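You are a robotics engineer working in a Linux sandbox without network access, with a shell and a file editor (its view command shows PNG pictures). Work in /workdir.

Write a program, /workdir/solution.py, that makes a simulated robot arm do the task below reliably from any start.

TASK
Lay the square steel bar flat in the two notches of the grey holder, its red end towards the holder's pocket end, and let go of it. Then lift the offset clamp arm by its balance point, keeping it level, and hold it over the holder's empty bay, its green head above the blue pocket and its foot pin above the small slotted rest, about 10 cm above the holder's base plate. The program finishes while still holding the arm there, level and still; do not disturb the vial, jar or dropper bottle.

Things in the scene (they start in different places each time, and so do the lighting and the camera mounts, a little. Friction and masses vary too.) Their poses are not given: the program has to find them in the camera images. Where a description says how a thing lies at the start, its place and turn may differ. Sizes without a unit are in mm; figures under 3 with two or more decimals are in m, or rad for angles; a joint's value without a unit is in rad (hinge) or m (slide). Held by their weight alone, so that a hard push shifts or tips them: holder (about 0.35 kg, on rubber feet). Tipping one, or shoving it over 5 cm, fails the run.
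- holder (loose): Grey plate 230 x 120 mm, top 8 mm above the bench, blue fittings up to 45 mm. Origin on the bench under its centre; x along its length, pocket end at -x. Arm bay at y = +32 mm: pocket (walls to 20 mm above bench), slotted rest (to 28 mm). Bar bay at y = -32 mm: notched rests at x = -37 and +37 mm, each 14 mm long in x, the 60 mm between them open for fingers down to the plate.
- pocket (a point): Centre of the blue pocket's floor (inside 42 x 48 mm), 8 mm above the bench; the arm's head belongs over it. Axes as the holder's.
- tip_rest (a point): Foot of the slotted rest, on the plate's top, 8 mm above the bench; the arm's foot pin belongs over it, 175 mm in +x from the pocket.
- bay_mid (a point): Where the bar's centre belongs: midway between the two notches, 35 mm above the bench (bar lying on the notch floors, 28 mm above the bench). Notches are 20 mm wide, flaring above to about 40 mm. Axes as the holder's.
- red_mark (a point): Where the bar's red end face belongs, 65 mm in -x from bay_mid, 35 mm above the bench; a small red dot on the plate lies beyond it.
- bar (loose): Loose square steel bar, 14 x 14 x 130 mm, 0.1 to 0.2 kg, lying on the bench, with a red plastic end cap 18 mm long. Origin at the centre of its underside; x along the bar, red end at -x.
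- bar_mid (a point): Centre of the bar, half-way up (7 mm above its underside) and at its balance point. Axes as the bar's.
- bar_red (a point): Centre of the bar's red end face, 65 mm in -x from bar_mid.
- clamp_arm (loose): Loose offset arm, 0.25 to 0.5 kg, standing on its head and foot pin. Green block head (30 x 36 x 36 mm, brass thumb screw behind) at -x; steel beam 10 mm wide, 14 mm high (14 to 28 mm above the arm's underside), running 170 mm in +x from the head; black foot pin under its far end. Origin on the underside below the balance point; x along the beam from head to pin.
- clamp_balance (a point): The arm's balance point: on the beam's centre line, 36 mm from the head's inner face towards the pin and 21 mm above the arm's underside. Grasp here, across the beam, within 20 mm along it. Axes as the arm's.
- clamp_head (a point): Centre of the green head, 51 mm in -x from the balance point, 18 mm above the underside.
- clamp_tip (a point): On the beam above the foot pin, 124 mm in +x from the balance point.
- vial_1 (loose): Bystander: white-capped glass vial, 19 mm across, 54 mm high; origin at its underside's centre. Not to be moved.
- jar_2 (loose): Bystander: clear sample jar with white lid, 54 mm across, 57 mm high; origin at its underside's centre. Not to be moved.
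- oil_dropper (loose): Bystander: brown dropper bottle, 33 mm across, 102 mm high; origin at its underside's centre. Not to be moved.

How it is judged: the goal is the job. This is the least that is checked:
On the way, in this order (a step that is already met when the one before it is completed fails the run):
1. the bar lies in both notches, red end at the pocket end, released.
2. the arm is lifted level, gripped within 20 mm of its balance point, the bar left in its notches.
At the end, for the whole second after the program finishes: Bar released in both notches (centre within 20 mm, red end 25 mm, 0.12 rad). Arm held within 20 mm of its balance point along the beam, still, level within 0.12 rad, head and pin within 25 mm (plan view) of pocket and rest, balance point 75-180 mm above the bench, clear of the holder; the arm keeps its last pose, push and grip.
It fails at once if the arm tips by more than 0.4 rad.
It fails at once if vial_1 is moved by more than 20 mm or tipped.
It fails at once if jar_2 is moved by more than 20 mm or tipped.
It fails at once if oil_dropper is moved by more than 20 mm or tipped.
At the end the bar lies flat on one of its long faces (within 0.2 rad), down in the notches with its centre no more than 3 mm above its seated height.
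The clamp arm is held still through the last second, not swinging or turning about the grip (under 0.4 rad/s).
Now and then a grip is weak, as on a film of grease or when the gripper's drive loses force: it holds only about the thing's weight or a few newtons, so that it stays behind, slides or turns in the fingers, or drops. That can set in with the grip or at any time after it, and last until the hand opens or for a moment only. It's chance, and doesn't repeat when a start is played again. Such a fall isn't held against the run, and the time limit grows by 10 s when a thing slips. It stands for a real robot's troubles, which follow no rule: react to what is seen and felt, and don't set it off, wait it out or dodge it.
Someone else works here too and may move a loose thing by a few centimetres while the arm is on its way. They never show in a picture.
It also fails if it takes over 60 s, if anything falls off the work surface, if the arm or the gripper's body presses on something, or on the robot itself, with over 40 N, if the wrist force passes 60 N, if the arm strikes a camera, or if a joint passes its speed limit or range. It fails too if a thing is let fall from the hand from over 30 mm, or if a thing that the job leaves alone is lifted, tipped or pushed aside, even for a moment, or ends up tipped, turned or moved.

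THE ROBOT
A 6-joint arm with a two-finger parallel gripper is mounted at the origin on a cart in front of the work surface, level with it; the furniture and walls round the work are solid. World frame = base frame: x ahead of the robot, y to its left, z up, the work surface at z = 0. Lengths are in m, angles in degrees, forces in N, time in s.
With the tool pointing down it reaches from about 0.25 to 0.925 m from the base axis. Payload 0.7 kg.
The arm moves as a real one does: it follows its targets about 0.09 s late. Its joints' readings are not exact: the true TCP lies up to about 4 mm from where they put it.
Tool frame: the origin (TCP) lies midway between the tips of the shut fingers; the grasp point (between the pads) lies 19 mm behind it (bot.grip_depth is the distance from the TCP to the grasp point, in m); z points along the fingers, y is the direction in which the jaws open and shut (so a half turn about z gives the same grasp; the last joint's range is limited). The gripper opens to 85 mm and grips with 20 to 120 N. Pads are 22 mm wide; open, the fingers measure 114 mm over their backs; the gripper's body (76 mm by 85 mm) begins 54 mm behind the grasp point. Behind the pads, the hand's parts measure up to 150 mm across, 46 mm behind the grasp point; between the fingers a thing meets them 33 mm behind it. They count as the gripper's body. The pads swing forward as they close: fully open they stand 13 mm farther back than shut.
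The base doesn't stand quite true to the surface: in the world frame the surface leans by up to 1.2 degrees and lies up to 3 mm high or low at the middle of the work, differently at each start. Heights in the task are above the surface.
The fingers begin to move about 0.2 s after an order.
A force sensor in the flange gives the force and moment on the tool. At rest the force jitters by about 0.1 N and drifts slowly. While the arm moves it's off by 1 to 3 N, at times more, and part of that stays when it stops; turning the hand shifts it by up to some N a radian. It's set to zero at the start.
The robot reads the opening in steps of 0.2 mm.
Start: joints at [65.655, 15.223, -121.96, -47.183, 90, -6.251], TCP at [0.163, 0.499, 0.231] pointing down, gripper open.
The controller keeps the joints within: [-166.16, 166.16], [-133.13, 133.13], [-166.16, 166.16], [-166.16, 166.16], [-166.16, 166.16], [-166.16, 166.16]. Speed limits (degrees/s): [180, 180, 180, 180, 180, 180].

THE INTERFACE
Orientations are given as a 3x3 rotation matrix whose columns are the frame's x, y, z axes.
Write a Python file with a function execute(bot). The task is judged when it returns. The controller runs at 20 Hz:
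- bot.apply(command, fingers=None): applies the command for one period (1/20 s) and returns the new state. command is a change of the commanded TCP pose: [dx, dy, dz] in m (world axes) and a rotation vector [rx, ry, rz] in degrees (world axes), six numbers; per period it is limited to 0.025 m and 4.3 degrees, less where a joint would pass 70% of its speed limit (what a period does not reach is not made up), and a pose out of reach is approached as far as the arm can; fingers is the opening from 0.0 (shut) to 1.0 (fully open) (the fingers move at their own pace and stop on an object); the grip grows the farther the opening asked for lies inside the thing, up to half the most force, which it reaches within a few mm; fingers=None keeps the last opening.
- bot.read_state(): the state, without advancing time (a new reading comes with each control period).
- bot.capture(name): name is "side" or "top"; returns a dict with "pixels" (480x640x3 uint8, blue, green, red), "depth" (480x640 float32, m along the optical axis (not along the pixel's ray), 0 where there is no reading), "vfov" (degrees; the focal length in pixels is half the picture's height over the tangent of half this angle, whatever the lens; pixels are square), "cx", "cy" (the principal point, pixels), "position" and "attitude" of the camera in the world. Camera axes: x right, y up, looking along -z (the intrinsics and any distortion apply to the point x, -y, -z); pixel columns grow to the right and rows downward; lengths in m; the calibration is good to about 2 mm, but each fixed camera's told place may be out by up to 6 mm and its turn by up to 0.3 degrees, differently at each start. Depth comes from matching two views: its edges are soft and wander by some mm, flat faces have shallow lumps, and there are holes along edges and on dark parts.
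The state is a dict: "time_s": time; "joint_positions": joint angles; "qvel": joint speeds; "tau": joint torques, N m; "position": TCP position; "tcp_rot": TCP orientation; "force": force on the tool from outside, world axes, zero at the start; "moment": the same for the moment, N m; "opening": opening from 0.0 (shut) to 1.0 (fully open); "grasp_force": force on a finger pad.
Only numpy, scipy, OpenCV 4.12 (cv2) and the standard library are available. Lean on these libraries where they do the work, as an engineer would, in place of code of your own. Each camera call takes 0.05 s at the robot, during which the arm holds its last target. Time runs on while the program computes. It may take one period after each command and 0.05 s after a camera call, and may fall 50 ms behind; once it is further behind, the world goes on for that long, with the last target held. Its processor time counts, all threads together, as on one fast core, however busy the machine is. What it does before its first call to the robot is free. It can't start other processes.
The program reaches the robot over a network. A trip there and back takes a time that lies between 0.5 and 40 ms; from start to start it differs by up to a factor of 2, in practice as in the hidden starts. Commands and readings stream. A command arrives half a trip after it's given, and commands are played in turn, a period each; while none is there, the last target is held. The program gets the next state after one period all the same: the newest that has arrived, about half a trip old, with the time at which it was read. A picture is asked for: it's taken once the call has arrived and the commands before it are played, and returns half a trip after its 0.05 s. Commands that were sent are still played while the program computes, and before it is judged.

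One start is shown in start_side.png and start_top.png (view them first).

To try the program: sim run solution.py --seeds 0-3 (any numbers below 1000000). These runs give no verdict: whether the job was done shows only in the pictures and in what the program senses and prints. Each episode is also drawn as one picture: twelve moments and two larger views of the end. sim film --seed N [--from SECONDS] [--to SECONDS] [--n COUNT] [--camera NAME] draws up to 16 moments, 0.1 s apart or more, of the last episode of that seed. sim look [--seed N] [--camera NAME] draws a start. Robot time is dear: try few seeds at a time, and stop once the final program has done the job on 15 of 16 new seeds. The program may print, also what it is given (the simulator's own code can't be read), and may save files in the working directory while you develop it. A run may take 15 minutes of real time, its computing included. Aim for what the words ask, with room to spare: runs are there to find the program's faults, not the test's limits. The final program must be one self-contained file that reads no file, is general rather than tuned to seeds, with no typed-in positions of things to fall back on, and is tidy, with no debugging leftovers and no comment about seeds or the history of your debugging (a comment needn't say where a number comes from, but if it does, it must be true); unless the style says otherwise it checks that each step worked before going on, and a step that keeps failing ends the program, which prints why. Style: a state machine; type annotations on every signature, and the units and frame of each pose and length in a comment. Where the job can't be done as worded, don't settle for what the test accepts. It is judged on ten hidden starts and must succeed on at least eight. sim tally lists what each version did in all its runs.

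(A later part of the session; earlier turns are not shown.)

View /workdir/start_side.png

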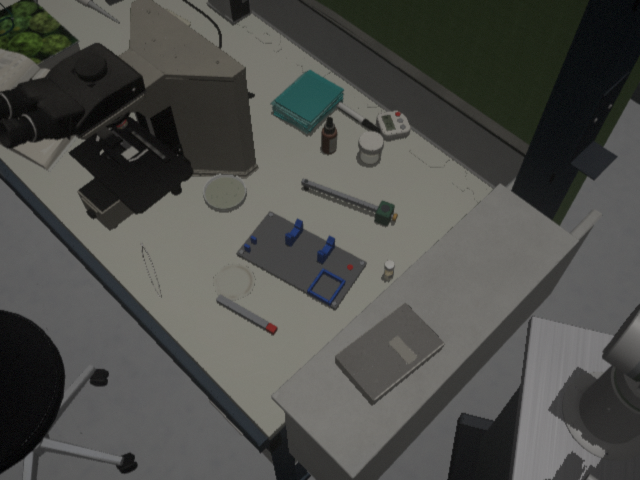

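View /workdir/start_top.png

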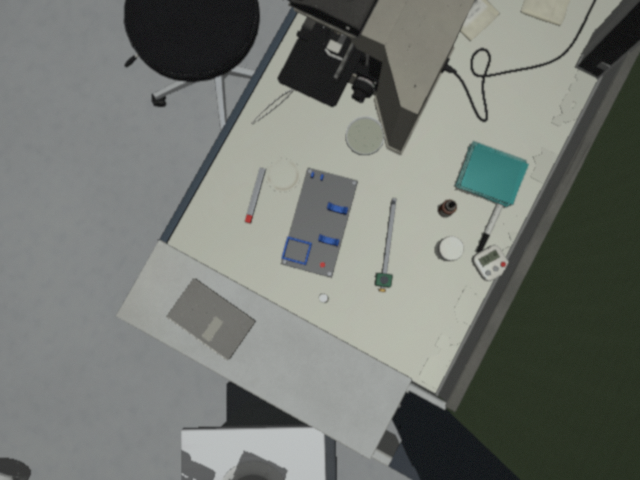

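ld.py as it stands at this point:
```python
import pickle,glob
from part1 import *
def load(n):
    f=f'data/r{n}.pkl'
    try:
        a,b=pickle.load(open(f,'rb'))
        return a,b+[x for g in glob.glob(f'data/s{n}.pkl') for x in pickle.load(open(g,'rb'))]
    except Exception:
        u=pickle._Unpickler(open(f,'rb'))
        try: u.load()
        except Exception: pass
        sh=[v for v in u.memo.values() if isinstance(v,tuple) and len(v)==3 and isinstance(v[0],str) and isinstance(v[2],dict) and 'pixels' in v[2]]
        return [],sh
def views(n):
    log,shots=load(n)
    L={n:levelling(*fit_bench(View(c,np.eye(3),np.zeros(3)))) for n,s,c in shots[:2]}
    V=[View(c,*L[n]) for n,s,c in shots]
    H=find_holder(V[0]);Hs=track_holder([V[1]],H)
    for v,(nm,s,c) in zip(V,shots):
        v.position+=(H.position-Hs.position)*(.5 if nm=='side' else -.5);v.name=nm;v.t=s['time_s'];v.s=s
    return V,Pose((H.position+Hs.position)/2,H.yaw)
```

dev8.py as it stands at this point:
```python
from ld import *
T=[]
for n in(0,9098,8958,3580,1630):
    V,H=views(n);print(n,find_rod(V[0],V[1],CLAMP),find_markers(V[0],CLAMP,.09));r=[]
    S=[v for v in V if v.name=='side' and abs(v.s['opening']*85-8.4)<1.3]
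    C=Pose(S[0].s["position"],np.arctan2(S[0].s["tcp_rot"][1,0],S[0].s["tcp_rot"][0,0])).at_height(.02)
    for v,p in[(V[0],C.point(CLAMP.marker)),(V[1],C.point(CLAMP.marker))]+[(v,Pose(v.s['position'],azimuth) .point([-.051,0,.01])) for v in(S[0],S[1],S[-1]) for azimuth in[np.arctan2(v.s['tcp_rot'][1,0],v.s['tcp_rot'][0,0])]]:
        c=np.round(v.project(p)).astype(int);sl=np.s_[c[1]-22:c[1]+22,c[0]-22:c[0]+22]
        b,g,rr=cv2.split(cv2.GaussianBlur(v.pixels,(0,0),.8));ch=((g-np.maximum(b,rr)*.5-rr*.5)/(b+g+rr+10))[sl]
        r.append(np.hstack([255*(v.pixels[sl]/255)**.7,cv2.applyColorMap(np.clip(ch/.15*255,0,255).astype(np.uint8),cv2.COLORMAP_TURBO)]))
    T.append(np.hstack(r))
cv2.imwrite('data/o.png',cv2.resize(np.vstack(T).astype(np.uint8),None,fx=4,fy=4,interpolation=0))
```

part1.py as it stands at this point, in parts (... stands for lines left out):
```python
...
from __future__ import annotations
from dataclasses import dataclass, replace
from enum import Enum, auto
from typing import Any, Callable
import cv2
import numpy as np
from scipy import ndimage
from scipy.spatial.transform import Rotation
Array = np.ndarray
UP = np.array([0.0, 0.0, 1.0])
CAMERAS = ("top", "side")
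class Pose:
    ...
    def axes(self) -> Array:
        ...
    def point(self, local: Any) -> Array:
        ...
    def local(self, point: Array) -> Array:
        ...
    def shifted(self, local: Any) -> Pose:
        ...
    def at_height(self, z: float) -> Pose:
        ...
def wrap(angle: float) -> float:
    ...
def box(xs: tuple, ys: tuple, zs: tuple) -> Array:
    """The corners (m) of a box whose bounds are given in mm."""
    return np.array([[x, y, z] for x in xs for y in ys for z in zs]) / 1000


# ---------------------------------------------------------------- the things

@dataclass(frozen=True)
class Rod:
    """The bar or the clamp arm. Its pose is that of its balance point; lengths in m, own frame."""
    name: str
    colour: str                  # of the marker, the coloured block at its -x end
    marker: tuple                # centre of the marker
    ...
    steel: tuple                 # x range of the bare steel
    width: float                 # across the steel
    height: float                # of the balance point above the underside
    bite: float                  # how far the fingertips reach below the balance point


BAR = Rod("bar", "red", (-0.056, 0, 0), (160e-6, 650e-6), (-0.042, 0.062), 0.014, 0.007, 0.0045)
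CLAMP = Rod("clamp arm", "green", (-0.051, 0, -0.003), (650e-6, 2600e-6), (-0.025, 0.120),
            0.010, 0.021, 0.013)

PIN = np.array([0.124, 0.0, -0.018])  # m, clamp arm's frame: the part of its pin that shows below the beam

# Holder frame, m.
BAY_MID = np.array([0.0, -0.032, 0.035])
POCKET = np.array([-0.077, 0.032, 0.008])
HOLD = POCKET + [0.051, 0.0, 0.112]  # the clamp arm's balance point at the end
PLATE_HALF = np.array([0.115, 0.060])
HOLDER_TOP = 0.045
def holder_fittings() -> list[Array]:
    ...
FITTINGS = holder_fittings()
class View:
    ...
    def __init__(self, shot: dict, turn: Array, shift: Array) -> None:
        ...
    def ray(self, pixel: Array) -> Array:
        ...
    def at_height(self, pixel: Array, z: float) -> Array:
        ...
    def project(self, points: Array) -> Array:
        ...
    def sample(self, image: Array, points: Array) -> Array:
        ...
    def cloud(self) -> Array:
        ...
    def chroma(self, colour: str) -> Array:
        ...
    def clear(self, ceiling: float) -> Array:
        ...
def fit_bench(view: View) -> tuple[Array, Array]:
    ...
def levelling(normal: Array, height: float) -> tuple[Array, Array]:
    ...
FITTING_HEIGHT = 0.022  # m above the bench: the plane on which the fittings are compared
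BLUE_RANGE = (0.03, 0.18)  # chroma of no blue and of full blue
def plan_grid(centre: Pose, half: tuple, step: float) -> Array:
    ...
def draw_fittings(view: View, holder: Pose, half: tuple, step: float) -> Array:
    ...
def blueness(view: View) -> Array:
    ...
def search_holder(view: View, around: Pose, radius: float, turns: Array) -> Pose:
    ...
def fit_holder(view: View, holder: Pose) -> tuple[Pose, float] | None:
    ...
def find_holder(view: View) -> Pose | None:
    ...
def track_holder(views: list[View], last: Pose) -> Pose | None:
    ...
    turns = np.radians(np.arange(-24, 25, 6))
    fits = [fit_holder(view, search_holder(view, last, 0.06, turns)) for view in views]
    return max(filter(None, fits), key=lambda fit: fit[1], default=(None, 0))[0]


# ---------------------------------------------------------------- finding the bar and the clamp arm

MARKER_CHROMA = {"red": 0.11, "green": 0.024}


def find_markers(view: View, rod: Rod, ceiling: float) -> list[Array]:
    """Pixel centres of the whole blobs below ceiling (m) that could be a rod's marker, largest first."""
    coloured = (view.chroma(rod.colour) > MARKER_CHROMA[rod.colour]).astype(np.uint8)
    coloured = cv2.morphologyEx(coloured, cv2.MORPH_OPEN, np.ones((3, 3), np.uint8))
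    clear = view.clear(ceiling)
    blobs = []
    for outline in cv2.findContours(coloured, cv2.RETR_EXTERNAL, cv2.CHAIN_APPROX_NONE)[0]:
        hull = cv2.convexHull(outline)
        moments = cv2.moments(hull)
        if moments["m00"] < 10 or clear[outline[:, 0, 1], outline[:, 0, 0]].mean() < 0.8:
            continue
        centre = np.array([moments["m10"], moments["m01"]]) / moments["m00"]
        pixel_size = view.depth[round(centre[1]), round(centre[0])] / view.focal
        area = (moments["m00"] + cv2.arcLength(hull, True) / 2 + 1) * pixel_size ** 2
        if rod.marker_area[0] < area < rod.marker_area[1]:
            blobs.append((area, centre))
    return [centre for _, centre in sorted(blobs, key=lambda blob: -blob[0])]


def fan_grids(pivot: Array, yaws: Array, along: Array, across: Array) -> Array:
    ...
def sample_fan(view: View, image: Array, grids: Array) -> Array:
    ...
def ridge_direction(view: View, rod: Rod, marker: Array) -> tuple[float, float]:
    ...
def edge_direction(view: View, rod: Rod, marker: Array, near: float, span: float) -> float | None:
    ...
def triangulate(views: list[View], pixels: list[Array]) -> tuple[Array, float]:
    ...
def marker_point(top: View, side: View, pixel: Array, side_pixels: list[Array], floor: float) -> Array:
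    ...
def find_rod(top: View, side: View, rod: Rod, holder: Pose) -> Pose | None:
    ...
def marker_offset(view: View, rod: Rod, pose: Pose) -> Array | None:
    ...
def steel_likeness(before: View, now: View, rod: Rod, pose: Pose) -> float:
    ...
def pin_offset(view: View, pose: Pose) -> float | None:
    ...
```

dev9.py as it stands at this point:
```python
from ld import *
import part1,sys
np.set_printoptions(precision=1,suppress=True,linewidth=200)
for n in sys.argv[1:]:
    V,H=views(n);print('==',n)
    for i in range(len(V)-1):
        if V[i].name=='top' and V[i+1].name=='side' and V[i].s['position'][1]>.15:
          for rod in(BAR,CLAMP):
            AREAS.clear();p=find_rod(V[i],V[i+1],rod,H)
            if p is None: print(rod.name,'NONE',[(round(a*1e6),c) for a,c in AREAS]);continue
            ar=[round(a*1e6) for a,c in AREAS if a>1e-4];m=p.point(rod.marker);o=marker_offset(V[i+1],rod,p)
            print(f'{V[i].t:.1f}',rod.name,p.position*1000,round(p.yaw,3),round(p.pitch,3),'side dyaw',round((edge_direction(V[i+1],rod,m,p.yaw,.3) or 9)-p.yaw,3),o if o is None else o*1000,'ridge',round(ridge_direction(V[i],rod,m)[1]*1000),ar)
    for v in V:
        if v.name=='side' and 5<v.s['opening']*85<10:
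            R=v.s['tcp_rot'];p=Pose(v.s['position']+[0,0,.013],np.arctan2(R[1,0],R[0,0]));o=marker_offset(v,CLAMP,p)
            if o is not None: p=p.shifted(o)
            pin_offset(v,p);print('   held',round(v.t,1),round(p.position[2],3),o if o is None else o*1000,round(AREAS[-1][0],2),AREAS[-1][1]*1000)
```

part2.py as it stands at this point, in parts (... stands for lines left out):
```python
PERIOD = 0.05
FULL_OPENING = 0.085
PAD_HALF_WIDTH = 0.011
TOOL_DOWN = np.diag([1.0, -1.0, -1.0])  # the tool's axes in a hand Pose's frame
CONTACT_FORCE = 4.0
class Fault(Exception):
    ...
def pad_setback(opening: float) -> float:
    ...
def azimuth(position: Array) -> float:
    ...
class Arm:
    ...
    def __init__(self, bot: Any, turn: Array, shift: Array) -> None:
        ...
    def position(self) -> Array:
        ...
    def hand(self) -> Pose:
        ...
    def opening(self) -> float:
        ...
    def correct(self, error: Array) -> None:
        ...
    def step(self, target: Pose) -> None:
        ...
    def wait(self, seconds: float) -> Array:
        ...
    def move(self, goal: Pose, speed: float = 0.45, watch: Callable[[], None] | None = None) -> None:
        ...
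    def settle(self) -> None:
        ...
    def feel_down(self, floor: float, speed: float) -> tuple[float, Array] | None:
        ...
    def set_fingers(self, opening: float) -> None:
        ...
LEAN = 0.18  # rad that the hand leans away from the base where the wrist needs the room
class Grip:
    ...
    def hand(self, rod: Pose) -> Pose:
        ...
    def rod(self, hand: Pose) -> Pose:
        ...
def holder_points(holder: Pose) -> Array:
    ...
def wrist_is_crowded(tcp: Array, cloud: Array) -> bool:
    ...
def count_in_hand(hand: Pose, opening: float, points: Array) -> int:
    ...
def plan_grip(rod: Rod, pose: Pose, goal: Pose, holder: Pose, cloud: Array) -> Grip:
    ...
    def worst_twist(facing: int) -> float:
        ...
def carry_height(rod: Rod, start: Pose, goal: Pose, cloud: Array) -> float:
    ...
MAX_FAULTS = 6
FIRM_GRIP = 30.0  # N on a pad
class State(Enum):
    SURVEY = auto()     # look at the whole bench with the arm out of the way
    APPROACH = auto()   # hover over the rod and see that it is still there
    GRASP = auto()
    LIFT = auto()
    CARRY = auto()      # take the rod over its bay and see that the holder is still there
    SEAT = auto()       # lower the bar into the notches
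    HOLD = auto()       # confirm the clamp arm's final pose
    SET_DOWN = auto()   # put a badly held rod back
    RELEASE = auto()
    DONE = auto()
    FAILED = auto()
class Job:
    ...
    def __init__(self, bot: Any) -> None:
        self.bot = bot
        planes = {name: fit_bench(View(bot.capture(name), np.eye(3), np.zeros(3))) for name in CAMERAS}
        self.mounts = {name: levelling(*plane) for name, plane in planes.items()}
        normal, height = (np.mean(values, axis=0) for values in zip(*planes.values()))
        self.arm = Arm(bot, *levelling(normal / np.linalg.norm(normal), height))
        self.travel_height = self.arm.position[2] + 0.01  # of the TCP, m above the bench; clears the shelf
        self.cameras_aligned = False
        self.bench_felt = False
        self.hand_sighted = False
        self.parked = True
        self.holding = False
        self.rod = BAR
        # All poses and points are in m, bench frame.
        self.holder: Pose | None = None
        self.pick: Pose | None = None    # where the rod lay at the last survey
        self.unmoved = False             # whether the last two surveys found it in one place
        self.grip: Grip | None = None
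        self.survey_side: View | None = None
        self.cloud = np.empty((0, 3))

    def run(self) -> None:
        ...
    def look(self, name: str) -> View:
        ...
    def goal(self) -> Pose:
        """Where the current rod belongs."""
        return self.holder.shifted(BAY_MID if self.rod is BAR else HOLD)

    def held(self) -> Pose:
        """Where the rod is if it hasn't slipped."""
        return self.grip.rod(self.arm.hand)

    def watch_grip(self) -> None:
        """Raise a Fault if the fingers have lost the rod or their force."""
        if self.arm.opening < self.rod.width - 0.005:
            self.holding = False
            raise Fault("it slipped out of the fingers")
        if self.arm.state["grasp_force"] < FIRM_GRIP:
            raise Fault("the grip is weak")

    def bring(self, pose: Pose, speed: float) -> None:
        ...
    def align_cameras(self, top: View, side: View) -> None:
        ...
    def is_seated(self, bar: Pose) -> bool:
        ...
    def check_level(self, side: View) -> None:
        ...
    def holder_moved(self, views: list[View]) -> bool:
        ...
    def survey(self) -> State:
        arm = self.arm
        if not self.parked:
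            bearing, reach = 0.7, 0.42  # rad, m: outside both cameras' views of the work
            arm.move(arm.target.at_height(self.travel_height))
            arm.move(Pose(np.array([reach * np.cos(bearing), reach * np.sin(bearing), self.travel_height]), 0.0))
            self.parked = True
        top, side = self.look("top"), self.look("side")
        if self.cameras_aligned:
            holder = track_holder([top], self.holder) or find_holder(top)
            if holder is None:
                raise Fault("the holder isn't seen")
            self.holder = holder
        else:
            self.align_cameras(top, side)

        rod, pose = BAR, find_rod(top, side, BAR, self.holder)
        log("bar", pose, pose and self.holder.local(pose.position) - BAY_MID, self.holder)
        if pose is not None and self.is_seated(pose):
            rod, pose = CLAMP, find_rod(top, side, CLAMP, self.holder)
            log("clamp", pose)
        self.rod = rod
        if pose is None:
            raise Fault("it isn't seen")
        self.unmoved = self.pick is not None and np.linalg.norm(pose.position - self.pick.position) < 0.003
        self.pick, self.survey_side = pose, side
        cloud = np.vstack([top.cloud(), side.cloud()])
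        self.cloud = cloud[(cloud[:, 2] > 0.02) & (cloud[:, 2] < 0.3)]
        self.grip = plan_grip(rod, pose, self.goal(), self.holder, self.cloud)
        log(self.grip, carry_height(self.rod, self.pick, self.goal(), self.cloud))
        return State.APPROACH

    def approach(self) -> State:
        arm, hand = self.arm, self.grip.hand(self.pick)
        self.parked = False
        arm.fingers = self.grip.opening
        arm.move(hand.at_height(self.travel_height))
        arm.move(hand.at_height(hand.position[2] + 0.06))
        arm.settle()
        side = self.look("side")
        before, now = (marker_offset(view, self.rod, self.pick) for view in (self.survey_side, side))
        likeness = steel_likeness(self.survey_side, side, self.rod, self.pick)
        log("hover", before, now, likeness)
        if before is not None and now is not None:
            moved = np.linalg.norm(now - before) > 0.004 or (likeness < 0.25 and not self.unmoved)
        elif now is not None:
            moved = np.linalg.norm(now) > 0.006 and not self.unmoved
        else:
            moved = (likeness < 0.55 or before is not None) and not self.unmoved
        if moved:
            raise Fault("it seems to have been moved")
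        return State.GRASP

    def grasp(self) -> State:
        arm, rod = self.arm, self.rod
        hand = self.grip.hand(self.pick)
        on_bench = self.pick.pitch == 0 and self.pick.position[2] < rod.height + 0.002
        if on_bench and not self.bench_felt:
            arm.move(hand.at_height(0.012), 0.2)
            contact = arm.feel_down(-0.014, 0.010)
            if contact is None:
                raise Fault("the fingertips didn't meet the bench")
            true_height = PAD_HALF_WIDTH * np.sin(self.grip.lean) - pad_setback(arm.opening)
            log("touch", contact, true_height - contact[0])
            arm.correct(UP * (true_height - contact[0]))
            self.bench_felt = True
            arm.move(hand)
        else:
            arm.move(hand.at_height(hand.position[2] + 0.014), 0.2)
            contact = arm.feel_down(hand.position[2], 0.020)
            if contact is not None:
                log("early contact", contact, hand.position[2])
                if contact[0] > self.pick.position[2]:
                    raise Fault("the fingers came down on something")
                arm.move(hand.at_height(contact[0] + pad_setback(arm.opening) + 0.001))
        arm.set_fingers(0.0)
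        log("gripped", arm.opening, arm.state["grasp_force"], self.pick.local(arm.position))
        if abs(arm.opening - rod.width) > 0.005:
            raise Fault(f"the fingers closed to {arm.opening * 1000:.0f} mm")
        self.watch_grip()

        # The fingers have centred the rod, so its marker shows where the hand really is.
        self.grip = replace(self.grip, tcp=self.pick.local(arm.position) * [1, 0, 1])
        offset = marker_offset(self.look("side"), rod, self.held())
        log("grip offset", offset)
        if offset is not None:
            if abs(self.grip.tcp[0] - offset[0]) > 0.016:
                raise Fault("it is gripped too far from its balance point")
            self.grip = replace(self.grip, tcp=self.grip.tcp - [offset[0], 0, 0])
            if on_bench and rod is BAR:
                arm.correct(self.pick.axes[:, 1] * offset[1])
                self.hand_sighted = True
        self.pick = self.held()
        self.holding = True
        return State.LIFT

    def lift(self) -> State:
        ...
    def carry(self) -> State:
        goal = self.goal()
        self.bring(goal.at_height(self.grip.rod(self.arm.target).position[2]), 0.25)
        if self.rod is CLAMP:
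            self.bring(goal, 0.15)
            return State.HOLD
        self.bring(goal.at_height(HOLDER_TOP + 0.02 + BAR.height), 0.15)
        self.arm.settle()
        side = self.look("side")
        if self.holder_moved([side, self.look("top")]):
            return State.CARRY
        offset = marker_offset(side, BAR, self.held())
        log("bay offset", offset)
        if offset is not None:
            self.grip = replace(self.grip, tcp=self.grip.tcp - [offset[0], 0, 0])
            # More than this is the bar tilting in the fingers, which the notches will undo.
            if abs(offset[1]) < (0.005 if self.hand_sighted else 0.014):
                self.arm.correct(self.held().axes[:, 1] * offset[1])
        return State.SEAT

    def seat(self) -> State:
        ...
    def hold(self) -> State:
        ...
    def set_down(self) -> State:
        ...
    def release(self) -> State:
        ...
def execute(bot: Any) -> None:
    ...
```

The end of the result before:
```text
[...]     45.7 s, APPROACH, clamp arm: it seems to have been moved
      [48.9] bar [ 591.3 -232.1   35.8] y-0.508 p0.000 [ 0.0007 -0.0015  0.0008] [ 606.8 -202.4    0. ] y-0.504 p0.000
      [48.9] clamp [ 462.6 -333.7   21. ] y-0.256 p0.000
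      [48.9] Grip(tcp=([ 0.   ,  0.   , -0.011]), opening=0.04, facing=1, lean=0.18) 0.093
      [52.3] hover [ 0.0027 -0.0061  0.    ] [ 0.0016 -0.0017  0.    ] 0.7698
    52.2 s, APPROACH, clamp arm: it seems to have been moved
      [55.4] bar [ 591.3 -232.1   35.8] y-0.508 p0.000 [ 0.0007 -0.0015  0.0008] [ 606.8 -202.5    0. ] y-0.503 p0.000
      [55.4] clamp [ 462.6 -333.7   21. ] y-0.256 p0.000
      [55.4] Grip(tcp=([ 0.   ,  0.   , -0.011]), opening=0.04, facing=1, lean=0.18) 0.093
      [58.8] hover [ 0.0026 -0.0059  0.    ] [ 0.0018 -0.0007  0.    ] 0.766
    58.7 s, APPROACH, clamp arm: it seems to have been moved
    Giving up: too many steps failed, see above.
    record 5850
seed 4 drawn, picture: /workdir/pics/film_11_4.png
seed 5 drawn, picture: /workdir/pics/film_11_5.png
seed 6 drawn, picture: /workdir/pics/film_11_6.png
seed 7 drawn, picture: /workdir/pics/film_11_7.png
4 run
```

```bash
cd /workdir; sed -i 's/^    V,H=views(n);print.*/    V,H=views(n);r=[]/; s/for n in(0,9098,8958,3580,1630)/for n in(5850,)/' dev8.py; cat > dev10.py <<'E'
from ld import *
V,H=views(5850);r=[]
for v in[V[2]]+[v for v in V if v.name=='side'][4:8]:
    c=np.round(v.project(np.array([.413,-.32,.018]))).astype(int);sl=np.s_[c[1]-30:c[1]+30,c[0]-30:c[0]+30];ch=v.chroma('green')[sl]
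    r.append(np.vstack([255*(v.pixels[sl]/255)**.7,cv2.applyColorMap(np.clip(ch/.1*255,0,255).astype(np.uint8),cv2.COLORMAP_TURBO),np.dstack([(ch>.024)*255]*3)]))
cv2.imwrite('data/o.png',cv2.resize(np.hstack(r).astype(np.uint8),None,fx=4,fy=4,interpolation=0))
E
python3 dev10.py
```

View /workdir/data/o.png

View /workdir/pics/film_11_5.png

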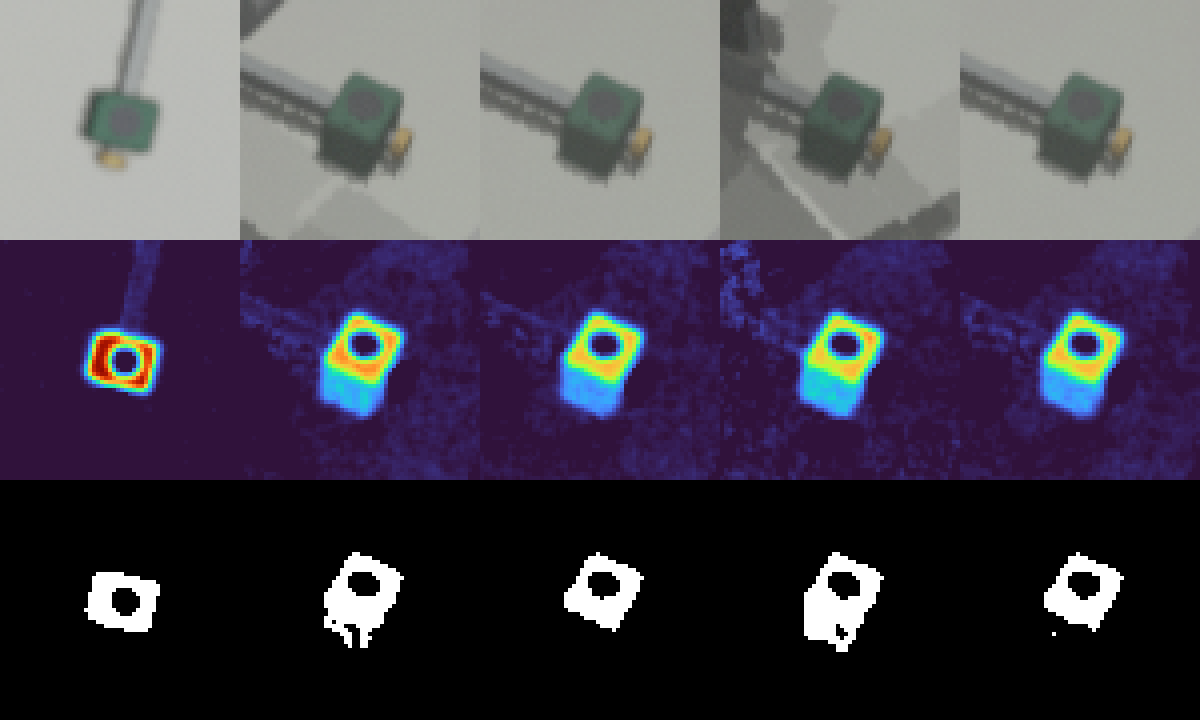

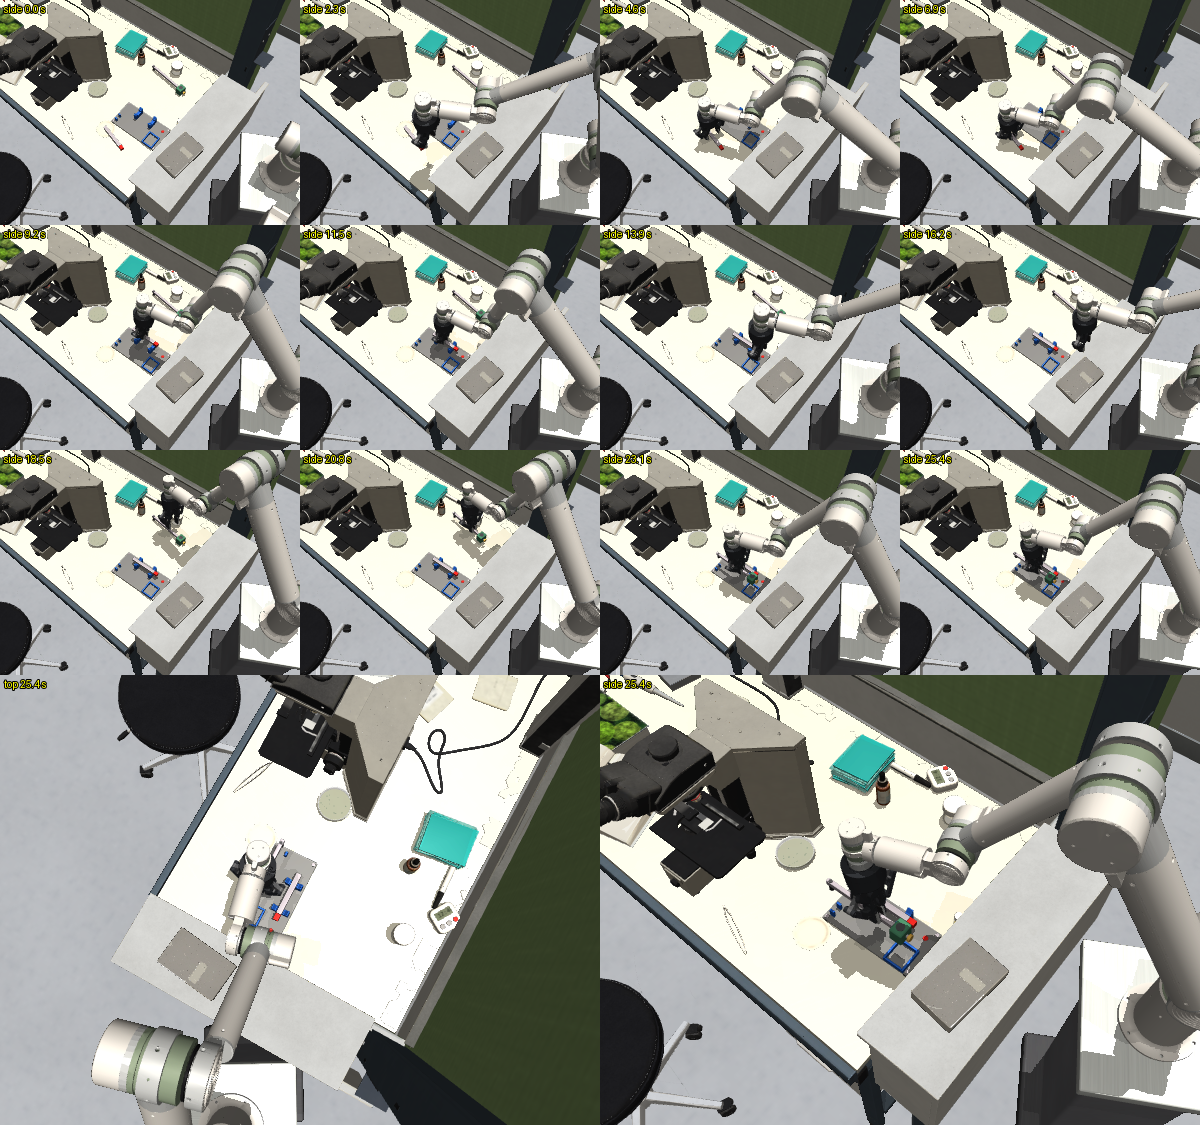

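```bash
cd /workdir; python3 - <<'E'
s=open('part1.py').read()
s=s.replace('''        if rod.marker_area[0] < area < rod.marker_area[1]:
            blobs.append((area, centre))
''','''        if rod.marker_area[0] < area < rod.marker_area[1]:
            centre = disc_centre(coloured, hull, pixel_size) if rod is CLAMP else centre
            if centre is not None:
                blobs.append((area, centre))
''')
s=s.replace('''def find_markers(''','''def disc_centre(coloured: Array, hull: Array, pixel_size: float) -> Array | None:
    """The pixel centre of the grey disc on the head, which glare shifts less than the head's outline."""
    hole = cv2.fillConvexPoly(np.zeros_like(coloured), hull, 1) & (1 - coloured)
    hole = cv2.morphologyEx(hole, cv2.MORPH_OPEN, cv2.getStructuringElement(cv2.MORPH_CROSS, (3, 3)))
    _, radius, _, (column, row) = cv2.minMaxLoc(cv2.distanceTransform(hole, cv2.DIST_L2, 5))
    if radius * pixel_size < 0.004:
        return None
    _, labels, _, centres = cv2.connectedComponentsWithStats(hole, connectivity=4)
    return centres[labels[row, column]]


def find_markers(''')
s=s.replace("(-0.051, 0, -0.003)","(-0.051, 0, 0.017)").replace("marker: tuple                # centre of the marker","marker: tuple                # middle of the bar's cap, or of the disc on the clamp arm's head")
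s=s.replace('"red": 0.11','"red": 0.10')
s=s.replace(".mean() < 0.8:",".mean() < (0.5 if rod is CLAMP else 0.8):")
open('part1.py','w').write(s)
s=open('dev9.py').read()
s=s.replace("import part1,sys","import part1,sys\nAREAS=[]").replace("pin_offset(v,p);","q=pin_offset(v,p);").replace("round(AREAS[-1][0],2),AREAS[-1][1]*1000","q and round(q*1000)").replace("for rod in(BAR,CLAMP)","for rod in(CLAMP,)").replace("range(len(V)-1)","range(2,min(len(V)-1,16))")
s=s.replace("p=Pose(v.s['position']+[0,0,.013],","p=Pose(v.s['position']+[0,0,.013],")
open('dev9.py','w').write(s)
E
python3 dev9.py 0 9098 8958 3580 1630 5326 9093 5850
```

```text
== 0
15.1 clamp arm [ 530.3 -303.7   21. ] -0.217 0.0 side dyaw 0.006 [-0.1  1.2  0. ] ridge 17 []
   held 20.4 0.022 [0.9 0.6 0. ] -2
   held 21.8 0.125 [ 0.6  1.2 -0. ] -2
   held 23.9 0.124 [-0.2  2.9 -0. ] 0
== 9098
0.1 clamp arm [ 425.9 -262.7   21. ] -0.326 0.0 side dyaw -0.006 [-0.1  2.2  0. ] ridge 13 []
15.1 clamp arm [ 425.9 -262.7   21. ] -0.326 0.0 side dyaw -0.006 [-0.2  2.4  0. ] ridge 13 []
   held 20.2 0.024 [-0.4  2.7  0. ] -2
   held 21.3 0.096 [-1.3  2.   0. ] -3
   held 22.9 0.121 [-1.4  0.5  0. ] -3
== 8958
0.1 clamp arm [ 483.7 -250.6   21. ] -0.489 0.0 side dyaw 0.0 [-0.6  1.4  0. ] ridge 14 []
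6.5 clamp arm [ 483.5 -250.6   21. ] -0.489 0.0 side dyaw 0.0 [-0.4  1.5  0. ] ridge 14 []
20.2 clamp arm [ 484.1 -250.4   21. ] -0.489 0.0 side dyaw 0.0 [-0.8  1.   0. ] ridge 14 []
   held 25.4 0.018 [ 0.2 -5.5  0. ] -1
   held 26.5 0.091 [ 1.9 -4.5  0. ] -2
   held 28.1 0.12 [ 1.7 -3.2  0. ] -2
== 3580
0.1 clamp arm [ 548.  -189.9   21. ] -0.525 0.0 side dyaw 0.006 [-0.   1.2  0. ] ridge 13 []
6.0 clamp arm [ 548.  -190.4   21. ] -0.53 0.0 side dyaw 0.006 [1.1 1.5 0. ] ridge 14 []
19.5 clamp arm [ 547.9 -190.2   21. ] -0.53 0.0 side dyaw 0.006 [1.3 1.3 0. ] ridge 14 []
   held 24.7 0.013 [ 3.7  3.1 -0. ] 1
   held 25.8 0.092 [-2.2  6.8 -0. ] -8
   held 36.0 0.013 [3.3 3.2 0. ] 1
   held 37.1 0.092 [-3.  7. -0.] -7
   held 47.4 0.013 [ 3.7  3.4 -0. ] 2
   held 48.5 0.091 [-2.5  7.2 -0. ] -6
   held 58.7 0.013 [4.3 3.8 0. ] 2
== 1630
0.1 clamp arm [ 485.7 -201.5   21. ] -0.32 0.0 side dyaw 0.012 [0.3 1.1 0. ] ridge 14 []
14.8 clamp arm [ 486.1 -201.3   21. ] -0.32 0.0 side dyaw 0.012 [0.1 0.4 0. ] ridge 14 []
   held 20.0 0.025 [-2.  -0.4  0. ] -1
   held 21.0 0.097 [-1.8 -1.1  0. ] -2
   held 22.8 0.123 [-1.1 -3.2  0. ] 0
== 5326
0.1 clamp arm [ 467.  -348.5   21. ] -0.664 0.0 side dyaw 0.006 [0.1 1.2 0. ] ridge 15 []
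14.9 clamp arm [ 467.  -348.5   21. ] -0.664 0.0 side dyaw 0.006 [0.1 1.2 0. ] ridge 13 []
   held 20.4 0.019 [ 0.3 -2.3 -0. ] -1
   held 21.4 0.091 [-0.3 -1.7 -0. ] -3
   held 23.9 0.124 [-1.5  2.4  0. ] -2
== 9093
0.1 clamp arm [ 488.1 -274.4   21. ] -0.337 0.0 side dyaw -0.006 [-1.1  2.4  0. ] ridge 13 []
15.2 clamp arm [ 488.1 -274.4   21. ] -0.337 0.0 side dyaw -0.006 [-1.1  2.4  0. ] ridge 14 []
   held 20.4 0.023 [-1.4  2.5  0. ] -3
   held 21.5 0.096 [-2.5  2.3  0. ] -3
   held 23.0 0.123 [-2.2  2.2 -0. ] -2
== 5850
0.1 clamp arm [ 462.8 -333.2   21. ] -0.257 0.0 side dyaw 0.006 [-0.1  2.9  0. ] ridge 15 []
16.2 clamp arm [ 462.9 -333.2   21. ] -0.256 0.0 side dyaw 0.0 [-0.   2.7  0. ] ridge 16 []
22.8 clamp arm [ 462.9 -333.2   21. ] -0.256 0.0 side dyaw 0.0 [-0.1  2.9  0. ] ridge 15 []
29.3 clamp arm [ 462.9 -333.    21. ] -0.256 0.0 side dyaw 0.0 [-0.1  2.7  0. ] ridge 15 []
```

```bash
cd /workdir; python3 - <<'E'
s=open('part1.py').read()
s=s.replace("(-0.051, 0, 0.017)","(-0.051, 0, 0.015)")
open('part1.py','w').write(s)
s=open('part2.py').read()
a=s.index('        before, now = (marker_offset');b=s.index('        if moved:')
s=s[:a]+'''        now = self.marker_shift(side, self.pick)
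        likeness = steel_likeness(self.survey_side, side, self.rod, self.pick)
        log("hover", self.marker_bias, now, likeness)
        if self.unmoved:  # the last alarm was false, so only a plain shift counts
            moved = now is not None and np.linalg.norm(now) > 0.012
        elif now is None:
            moved = self.marker_bias is not None or likeness < 0.55
        else:
            moved = np.linalg.norm(now) > 0.005 or likeness < 0.25
'''+s[b:]
s=s.replace('''    def watch_grip(self)''','''    def marker_shift(self, side: View, pose: Pose) -> Array | None:
        """The marker_offset (m, rod frame), less what the side camera showed of it at the survey."""
        offset = marker_offset(side, self.rod, pose)
        return offset if offset is None or self.marker_bias is None else offset - self.marker_bias

    def watch_grip(self)''')
s=s.replace("        self.survey_side: View | None = None\n","        self.survey_side: View | None = None\n        self.marker_bias: Array | None = None  # m, rod frame: the side camera's offset from pick\n")
s=s.replace("        self.pick, self.survey_side = pose, side\n","        self.pick, self.survey_side, self.marker_bias = pose, side, marker_offset(side, rod, pose)\n")
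s=s.replace('offset = marker_offset(self.look("side"), rod, self.held())','offset = self.marker_shift(self.look("side"), self.held())')
s=s.replace('offset = marker_offset(side, BAR, self.held())','offset = self.marker_shift(side, self.held())')
open('part2.py','w').write(s)
E
cat part1.py part2.py rec.py > t.py; sim run t.py --seeds 7-12
```

```text
seed 7: ran (26.22 s, 0.35 s of it while the program computed)
  peaks (forces smoothed over 0.04 s; joint_speed as a share of its limit): {'wrist_N': 11.29, 'joint_speed': 0.35}
  printed:
      [0.4] bar [660.4  -0.9   7. ] y-0.915 p0.000 [-0.0503  0.2344 -0.028 ] [ 606.8 -202.4    0. ] y-0.504 p0.000
      [0.4] Grip(tcp=([ 0.    ,  0.    , -0.0025]), opening=0.044, facing=1, lean=0.18) 0.079
      [4.5] hover [ 0.0014 -0.0012  0.    ] [-0.     -0.0001  0.    ] 0.5374
      [6.7] touch ((-0.0016263552940692341), ([-3.2637, -0.3503,  6.3167])) 0.001
      [7.4] gripped 0.012 62.4631 [-0.0002  0.0005 -0.0024]
      [7.5] grip offset [0.0009 0.0029 0.    ]
      [10.4] holder [-0.0001 -0.      0.    ] -0.0013
      [10.4] bay offset [-0.0014 -0.0003  0.    ]
      [12.5] seat ((0.032354653126889905), ([-2.2204,  0.6335,  6.4014])) 0.0326
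      [16.2] bar [ 591.6 -233.2   35.9] y-0.507 p0.000 [ 0.0015 -0.0023  0.0009] [ 606.8 -202.5    0. ] y-0.504 p0.000
      [16.2] clamp [ 462.8 -333.4   21. ] y-0.256 p0.000
      [16.2] Grip(tcp=([ 0.   ,  0.   , -0.011]), opening=0.04, facing=1, lean=0.18) 0.093
      [19.6] hover [0.0004 0.0016 0.    ] [-0.0003  0.0006  0.    ] 0.7674
      [21.6] gripped 0.0085 61.6814 [ 0.0001  0.0005 -0.0107]
      [21.7] grip offset [ 0.0001 -0.0029  0.    ]
      [22.8] level [ 0.0007 -0.0014 -0.    ] -0.003 0.002 0.0128 -0.0007
      [24.9] holder [ 0.0004 -0.0007  0.    ] -0.0089
      [24.9] caps [([ 0.0016, -0.0032, -0.    ]), ([ 0.0016, -0.0021, -0.    ])]
      [24.9] level [ 0.0006 -0.002  -0.    ] -0.002 0.0046 -0.0002 -0.0006
    Done.
    record 5850
seed 8: ran (31.32 s, 0.45 s of it while the program computed)
  peaks (forces smoothed over 0.04 s; joint_speed as a share of its limit): {'wrist_N': 11.53, 'joint_speed': 0.34}; upsets: ['bar was moved 16 mm at 3.5 s']
  printed:
      [0.3] bar [558.3 -36.7   7. ] y-0.797 p0.000 [-0.0315  0.1621 -0.028 ] [ 552.1 -170.4    0. ] y-0.284 p0.000
      [0.3] Grip(tcp=([ 0.    ,  0.    , -0.0025]), opening=0.044, facing=1, lean=0.18) 0.079
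      [4.1] hover [ 0.0011 -0.0003 -0.    ] [-0.0032  0.0154  0.    ] 0.1996
    4.1 s, APPROACH, bar: it seems to have been moved
      [6.5] bar [567.6 -23.5   7. ] y-0.792 p0.000 [-0.0263  0.1774 -0.028 ] [ 552.1 -170.4    0. ] y-0.284 p0.000
      [6.5] Grip(tcp=([ 0.    ,  0.    , -0.0025]), opening=0.044, facing=1, lean=0.18) 0.132
      [9.0] hover [ 0.0009 -0.0004  0.    ] [0. 0. 0.] 0.8662
      [11.3] touch ((-0.00322253066389204), ([-1.8607,  0.0698,  5.1895])) 0.0026
      [12.1] gripped 0.012 62.4064 [-0.0003 -0.0001 -0.0025]
      [12.2] grip offset [ 0.0003 -0.0041  0.    ]
      [15.7] holder [-0.0001 -0.0003  0.    ] -0.0035
      [15.7] bay offset [-0.0032 -0.0027 -0.    ]
      [17.9] seat ((0.031975340198088655), ([-1.5951,  0.6367,  6.1477])) 0.0325
      [21.4] bar [ 543.8 -203.    35.4] y-0.304 p0.000 [ 0.0012 -0.0016  0.0004] [ 552.1 -170.4    0. ] y-0.285 p0.000
      [21.4] clamp [ 476.6 -337.7   21. ] y-0.710 p0.000
      [21.5] Grip(tcp=([ 0.   ,  0.   , -0.011]), opening=0.04, facing=1, lean=0.18) 0.093
      [24.8] hover [-0.0008  0.0004  0.    ] [0.002  0.0001 0.    ] 0.5153
      [26.8] gripped 0.0085 62.187 [ 0.      0.0001 -0.0106]
      [26.9] grip offset [ 0.002  -0.0003  0.    ]
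      [27.9] level [-0.0006 -0.0001 -0.    ] -0.002 0.0001 0.0201 -0.0014
      [30.0] holder [ 0.0002 -0.0007  0.    ] -0.0105
      [30.0] caps [None, ([ 0.0012, -0.0005, -0.    ])]
      [30.0] level [-0.0015 -0.0004  0.    ] -0.001 0.0007 0.0065 -0.0005
    Done.
    record 5252
seed 9: ran (31.52 s, 0.4 s of it while the program computed)
  peaks (forces smoothed over 0.04 s; joint_speed as a share of its limit): {'wrist_N': 14.69, 'joint_speed': 0.43}; upsets: ['bar was moved 22 mm at 3.8 s']
  printed:
      [0.3] bar [696.2 -14.4   7. ] y-1.037 p0.000 [ 0.0685  0.1848 -0.028 ] [ 586.9 -141.1    0. ] y-0.290 p0.000
      [0.3] Grip(tcp=([ 0.    ,  0.    , -0.0045]), opening=0.044, facing=1, lean=0.0) 0.079
      [4.5] hover [-0.0005 -0.0012  0.    ] [ 0.     -0.0215  0.    ] -0.0961
    4.4 s, APPROACH, bar: it seems to have been moved
      [7.2] bar [677.2 -25.6   7. ] y-1.038 p0.000 [ 0.0536  0.1685 -0.028 ] [ 586.9 -141.1    0. ] y-0.290 p0.000
      [7.2] Grip(tcp=([ 0.    ,  0.    , -0.0045]), opening=0.044, facing=1, lean=0.0) 0.079
      [9.9] hover [-0.0005 -0.0009  0.    ] [0. 0. 0.] 0.7451
      [11.9] touch ((-6.550933763058934e-05), ([-3.8027, -0.5844,  4.9749])) -0.0025
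      [12.7] gripped 0.012 62.8097 [ 0.0001  0.0005 -0.0043]
      [12.8] grip offset [-0.0001  0.0062  0.    ]
      [15.4] holder [-0.0001 -0.0003  0.    ] 0.0031
      [15.4] bay offset [-0.0015 -0.0006 -0.    ]
      [17.5] seat ((0.03104640701382356), ([-0.9475,  0.6601,  5.5668])) 0.0307
      [21.0] bar [ 577.6 -173.    34.8] y-0.291 p0.000 [ 0.0001 -0.0012 -0.0002] [ 587.  -141.1    0. ] y-0.289 p0.000
      [21.0] clamp [ 470.7 -377.1   21. ] y-0.727 p0.000
      [21.0] Grip(tcp=([ 0.   ,  0.   , -0.011]), opening=0.04, facing=1, lean=0.18) 0.093
      [24.4] hover [0.0018 0.0013 0.    ] [-0.0017  0.      0.    ] 0.7358
      [26.5] gripped 0.0085 62.4907 [-0.     -0.0001 -0.0106]
      [26.6] grip offset [-0.0016 -0.0014  0.    ]
      [27.6] level [ 0.0023 -0.0004  0.    ] -0.001 0.0007 0.0063 -0.0007
      [30.2] holder [-0.0001 -0.0001  0.    ] -0.001
      [30.2] caps [None, ([-0.0006, -0.0005, -0.    ])]
      [30.2] level [ 0.0019 -0.0007  0.    ] -0.001 0.0015 0.0035 -0.0003
    Done.
    record 3916
seed 10: ran (29.88 s, 0.47 s of it while the program computed)
  peaks (forces smoothed over 0.04 s; joint_speed as a share of its limit): {'wrist_N': 13.21, 'joint_speed': 0.33}
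  printed:
      [0.4] bar [584.8  -2.4   7. ] y-0.850 p0.000 [-0.05    0.1467 -0.028 ] [ 569.1 -126.6    0. ] y-0.537 p0.000
      [0.4] Grip(tcp=([ 0.    ,  0.    , -0.0025]), opening=0.044, facing=1, lean=0.18) 0.079
      [4.2] hover [-0.0001 -0.0002  0.    ] None 0.6335
    4.2 s, APPROACH, bar: it seems to have been moved
      [6.5] bar [584.8  -2.4   7. ] y-0.850 p0.000 [-0.05    0.1467 -0.028 ] [ 569.  -126.6    0. ] y-0.537 p0.000
      [6.5] Grip(tcp=([ 0.    ,  0.    , -0.0025]), opening=0.044, facing=1, lean=0.18) 0.079
      [8.9] hover [-0.0001 -0.0001  0.    ] None 0.6557
      [10.7] touch ((0.0028874898549848824), ([-3.9346, -0.1863,  8.2626])) -0.0035
      [11.4] gripped 0.012 62.4431 [-0.0004  0.0002 -0.0025]
      [11.5] grip offset None
      [14.1] holder [-0.0005  0.0004  0.    ] -0.0022
      [14.1] bay offset [ 0.0004  0.0016 -0.    ]
      [16.2] seat ((0.03297313838995814), ([-1.1692,  0.8163,  6.358 ])) 0.0325
      [19.6] bar [ 552.5 -154.3   37. ] y-0.547 p0.000 [-0.     -0.0003  0.002 ] [ 569.1 -126.6    0. ] y-0.537 p0.000
      [19.6] clamp [ 495.2 -342.1   21. ] y-0.326 p0.000
      [19.7] Grip(tcp=([ 0.   ,  0.   , -0.011]), opening=0.04, facing=1, lean=0.18) 0.093
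      [23.0] hover [-0.0004  0.001   0.    ] [-0.0002 -0.0001  0.    ] 0.8554
      [25.0] gripped 0.0085 61.7413 [ 0.      0.     -0.0106]
      [25.1] grip offset [-0.0003 -0.0015  0.    ]
      [26.1] level [ 0.0007 -0.0011  0.    ] -0.002 0.0015 0.0073 -0.0003
      [28.5] holder [0.0002 0.     0.    ] -0.0011
      [28.5] caps [([-0.0003, -0.0007, -0.    ]), ([ 0.0001,  0.0004, -0.    ])]
      [28.5] level [ 0.0016  0.0012 -0.    ] -0.0 -0.0029 0.0165 -0.0013
    Done.
    record 100
seed 11: ran (25.77 s, 0.46 s of it while the program computed)
  peaks (forces smoothed over 0.04 s; joint_speed as a share of its limit): {'wrist_N': 13.12, 'joint_speed': 0.34}
  printed:
      [0.4] bar [659.6   8.    7. ] y-0.724 p0.000 [-0.0409  0.2597 -0.028 ] [ 568.1 -204.4    0. ] y-0.585 p0.000
      [0.4] Grip(tcp=([ 0.    ,  0.    , -0.0025]), opening=0.044, facing=1, lean=0.18) 0.079
      [4.1] hover [-0.0009 -0.0001  0.    ] [-0.0001 -0.0001  0.    ] 0.9714
      [6.7] touch ((-0.004856729905164209), ([-6.5204,  1.3641, 10.0387])) 0.0042
      [7.4] gripped 0.012 62.6737 [ 0.0002  0.0003 -0.0024]
      [7.5] grip offset [-0.0007 -0.0015  0.    ]
      [10.6] holder [ 0.     -0.0001  0.    ] 0.007
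      [10.6] bay offset [ 0.0009 -0.0012  0.    ]
      [12.7] seat ((0.03228133513464125), ([-1.6934,  0.3045,  4.7733])) 0.0326
      [16.4] bar [ 549.3 -230.2   35.8] y-0.598 p0.000 [-0.0016  0.0002  0.0008] [ 568.2 -204.5    0. ] y-0.584 p0.000
      [16.4] clamp [ 497.8 -286.1   21. ] y-0.478 p0.000
      [16.5] Grip(tcp=([ 0.   ,  0.   , -0.013]), opening=0.04, facing=1, lean=0.0) 0.093
      [19.6] hover [-0.0006 -0.0006  0.    ] [-0.0001  0.0001  0.    ] 0.9598
      [21.7] gripped 0.0085 61.129 [ 0.0001  0.0003 -0.0126]
      [21.7] grip offset [ 0.0003 -0.0001  0.    ]
      [22.8] level [-0.0002 -0.0002  0.    ] 0.001 0.0003 -0.0116 0.0001
      [24.4] holder [-0.0003 -0.0001  0.    ] 0.0036
      [24.4] caps [([-0.0019,  0.0006, -0.    ]), ([-0.0008,  0.0018, -0.    ])]
      [24.4] level [-0.0007  0.0002 -0.    ] 0.002 -0.0005 -0.0237 0.0005
    Done.
    record 8036
seed 12: ran (25.43 s, 0.47 s of it while the program computed)
  peaks (forces smoothed over 0.04 s; joint_speed as a share of its limit): {'wrist_N': 12.25, 'joint_speed': 0.36}
  printed:
      [0.4] bar [647.7  33.4   7. ] y-0.634 p0.000 [-0.0188  0.2705 -0.028 ] [ 543.6 -182.     0. ] y-0.529 p0.000
      [0.4] Grip(tcp=([ 0.    ,  0.    , -0.0025]), opening=0.044, facing=1, lean=0.18) 0.079
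      [4.0] hover [-0.0023 -0.0003  0.    ] [ 0.0004 -0.0004  0.    ] 0.8123
      [6.0] touch ((-8.677265994105031e-05), ([-2.8979,  0.0861,  5.5909])) -0.0005
      [6.7] gripped 0.012 62.3651 [-0.0002  0.0003 -0.0026]
      [6.8] grip offset [0.0008 0.0017 0.    ]
      [10.0] holder [ 0.     -0.0001  0.    ] 0.007
      [10.0] bay offset [-0.0004 -0.0006  0.    ]
      [12.0] seat ((0.033028766379415875), ([-0.593 ,  1.7009,  7.0501])) 0.0324
      [15.7] bar [ 524.9 -208.5   37.4] y-0.537 p0.000 [-0.0029 -0.0003  0.0024] [ 543.7 -182.     0. ] y-0.528 p0.000
      [15.7] clamp [ 468. -327.   21.] y-0.942 p0.000
      [15.7] Grip(tcp=([ 0.   ,  0.   , -0.011]), opening=0.04, facing=1, lean=0.18) 0.093
      [19.0] hover [0.0006 0.0001 0.    ] [ 0.0001 -0.0004  0.    ] 0.6934
      [21.0] gripped 0.0085 61.5702 [-0.0002  0.0003 -0.0107]
      [21.1] grip offset [ 0.0005 -0.001   0.    ]
      [22.1] level [ 0.0007 -0.0012 -0.    ] -0.001 0.0029 -0.0023 -0.0015
      [24.1] holder [0.0001 0.0002 0.    ] -0.0051
      [24.1] caps [None, ([-0.0029,  0.0001, -0.    ])]
      [24.1] level [-0.0003 -0.0012  0.    ] 0.0 0.0027 -0.0153 -0.0004
    Done.
    record 6989
seed 7 drawn, picture: /workdir/pics/film_17_7.png
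seed 8 drawn, picture: /workdir/pics/film_17_8.png
seed 9 drawn, picture: /workdir/pics/film_17_9.png
seed 10 drawn, picture: /workdir/pics/film_17_10.png
seed 11 drawn, picture: /workdir/pics/film_17_11.png
seed 12 drawn, picture: /workdir/pics/film_17_12.png
6 run
```

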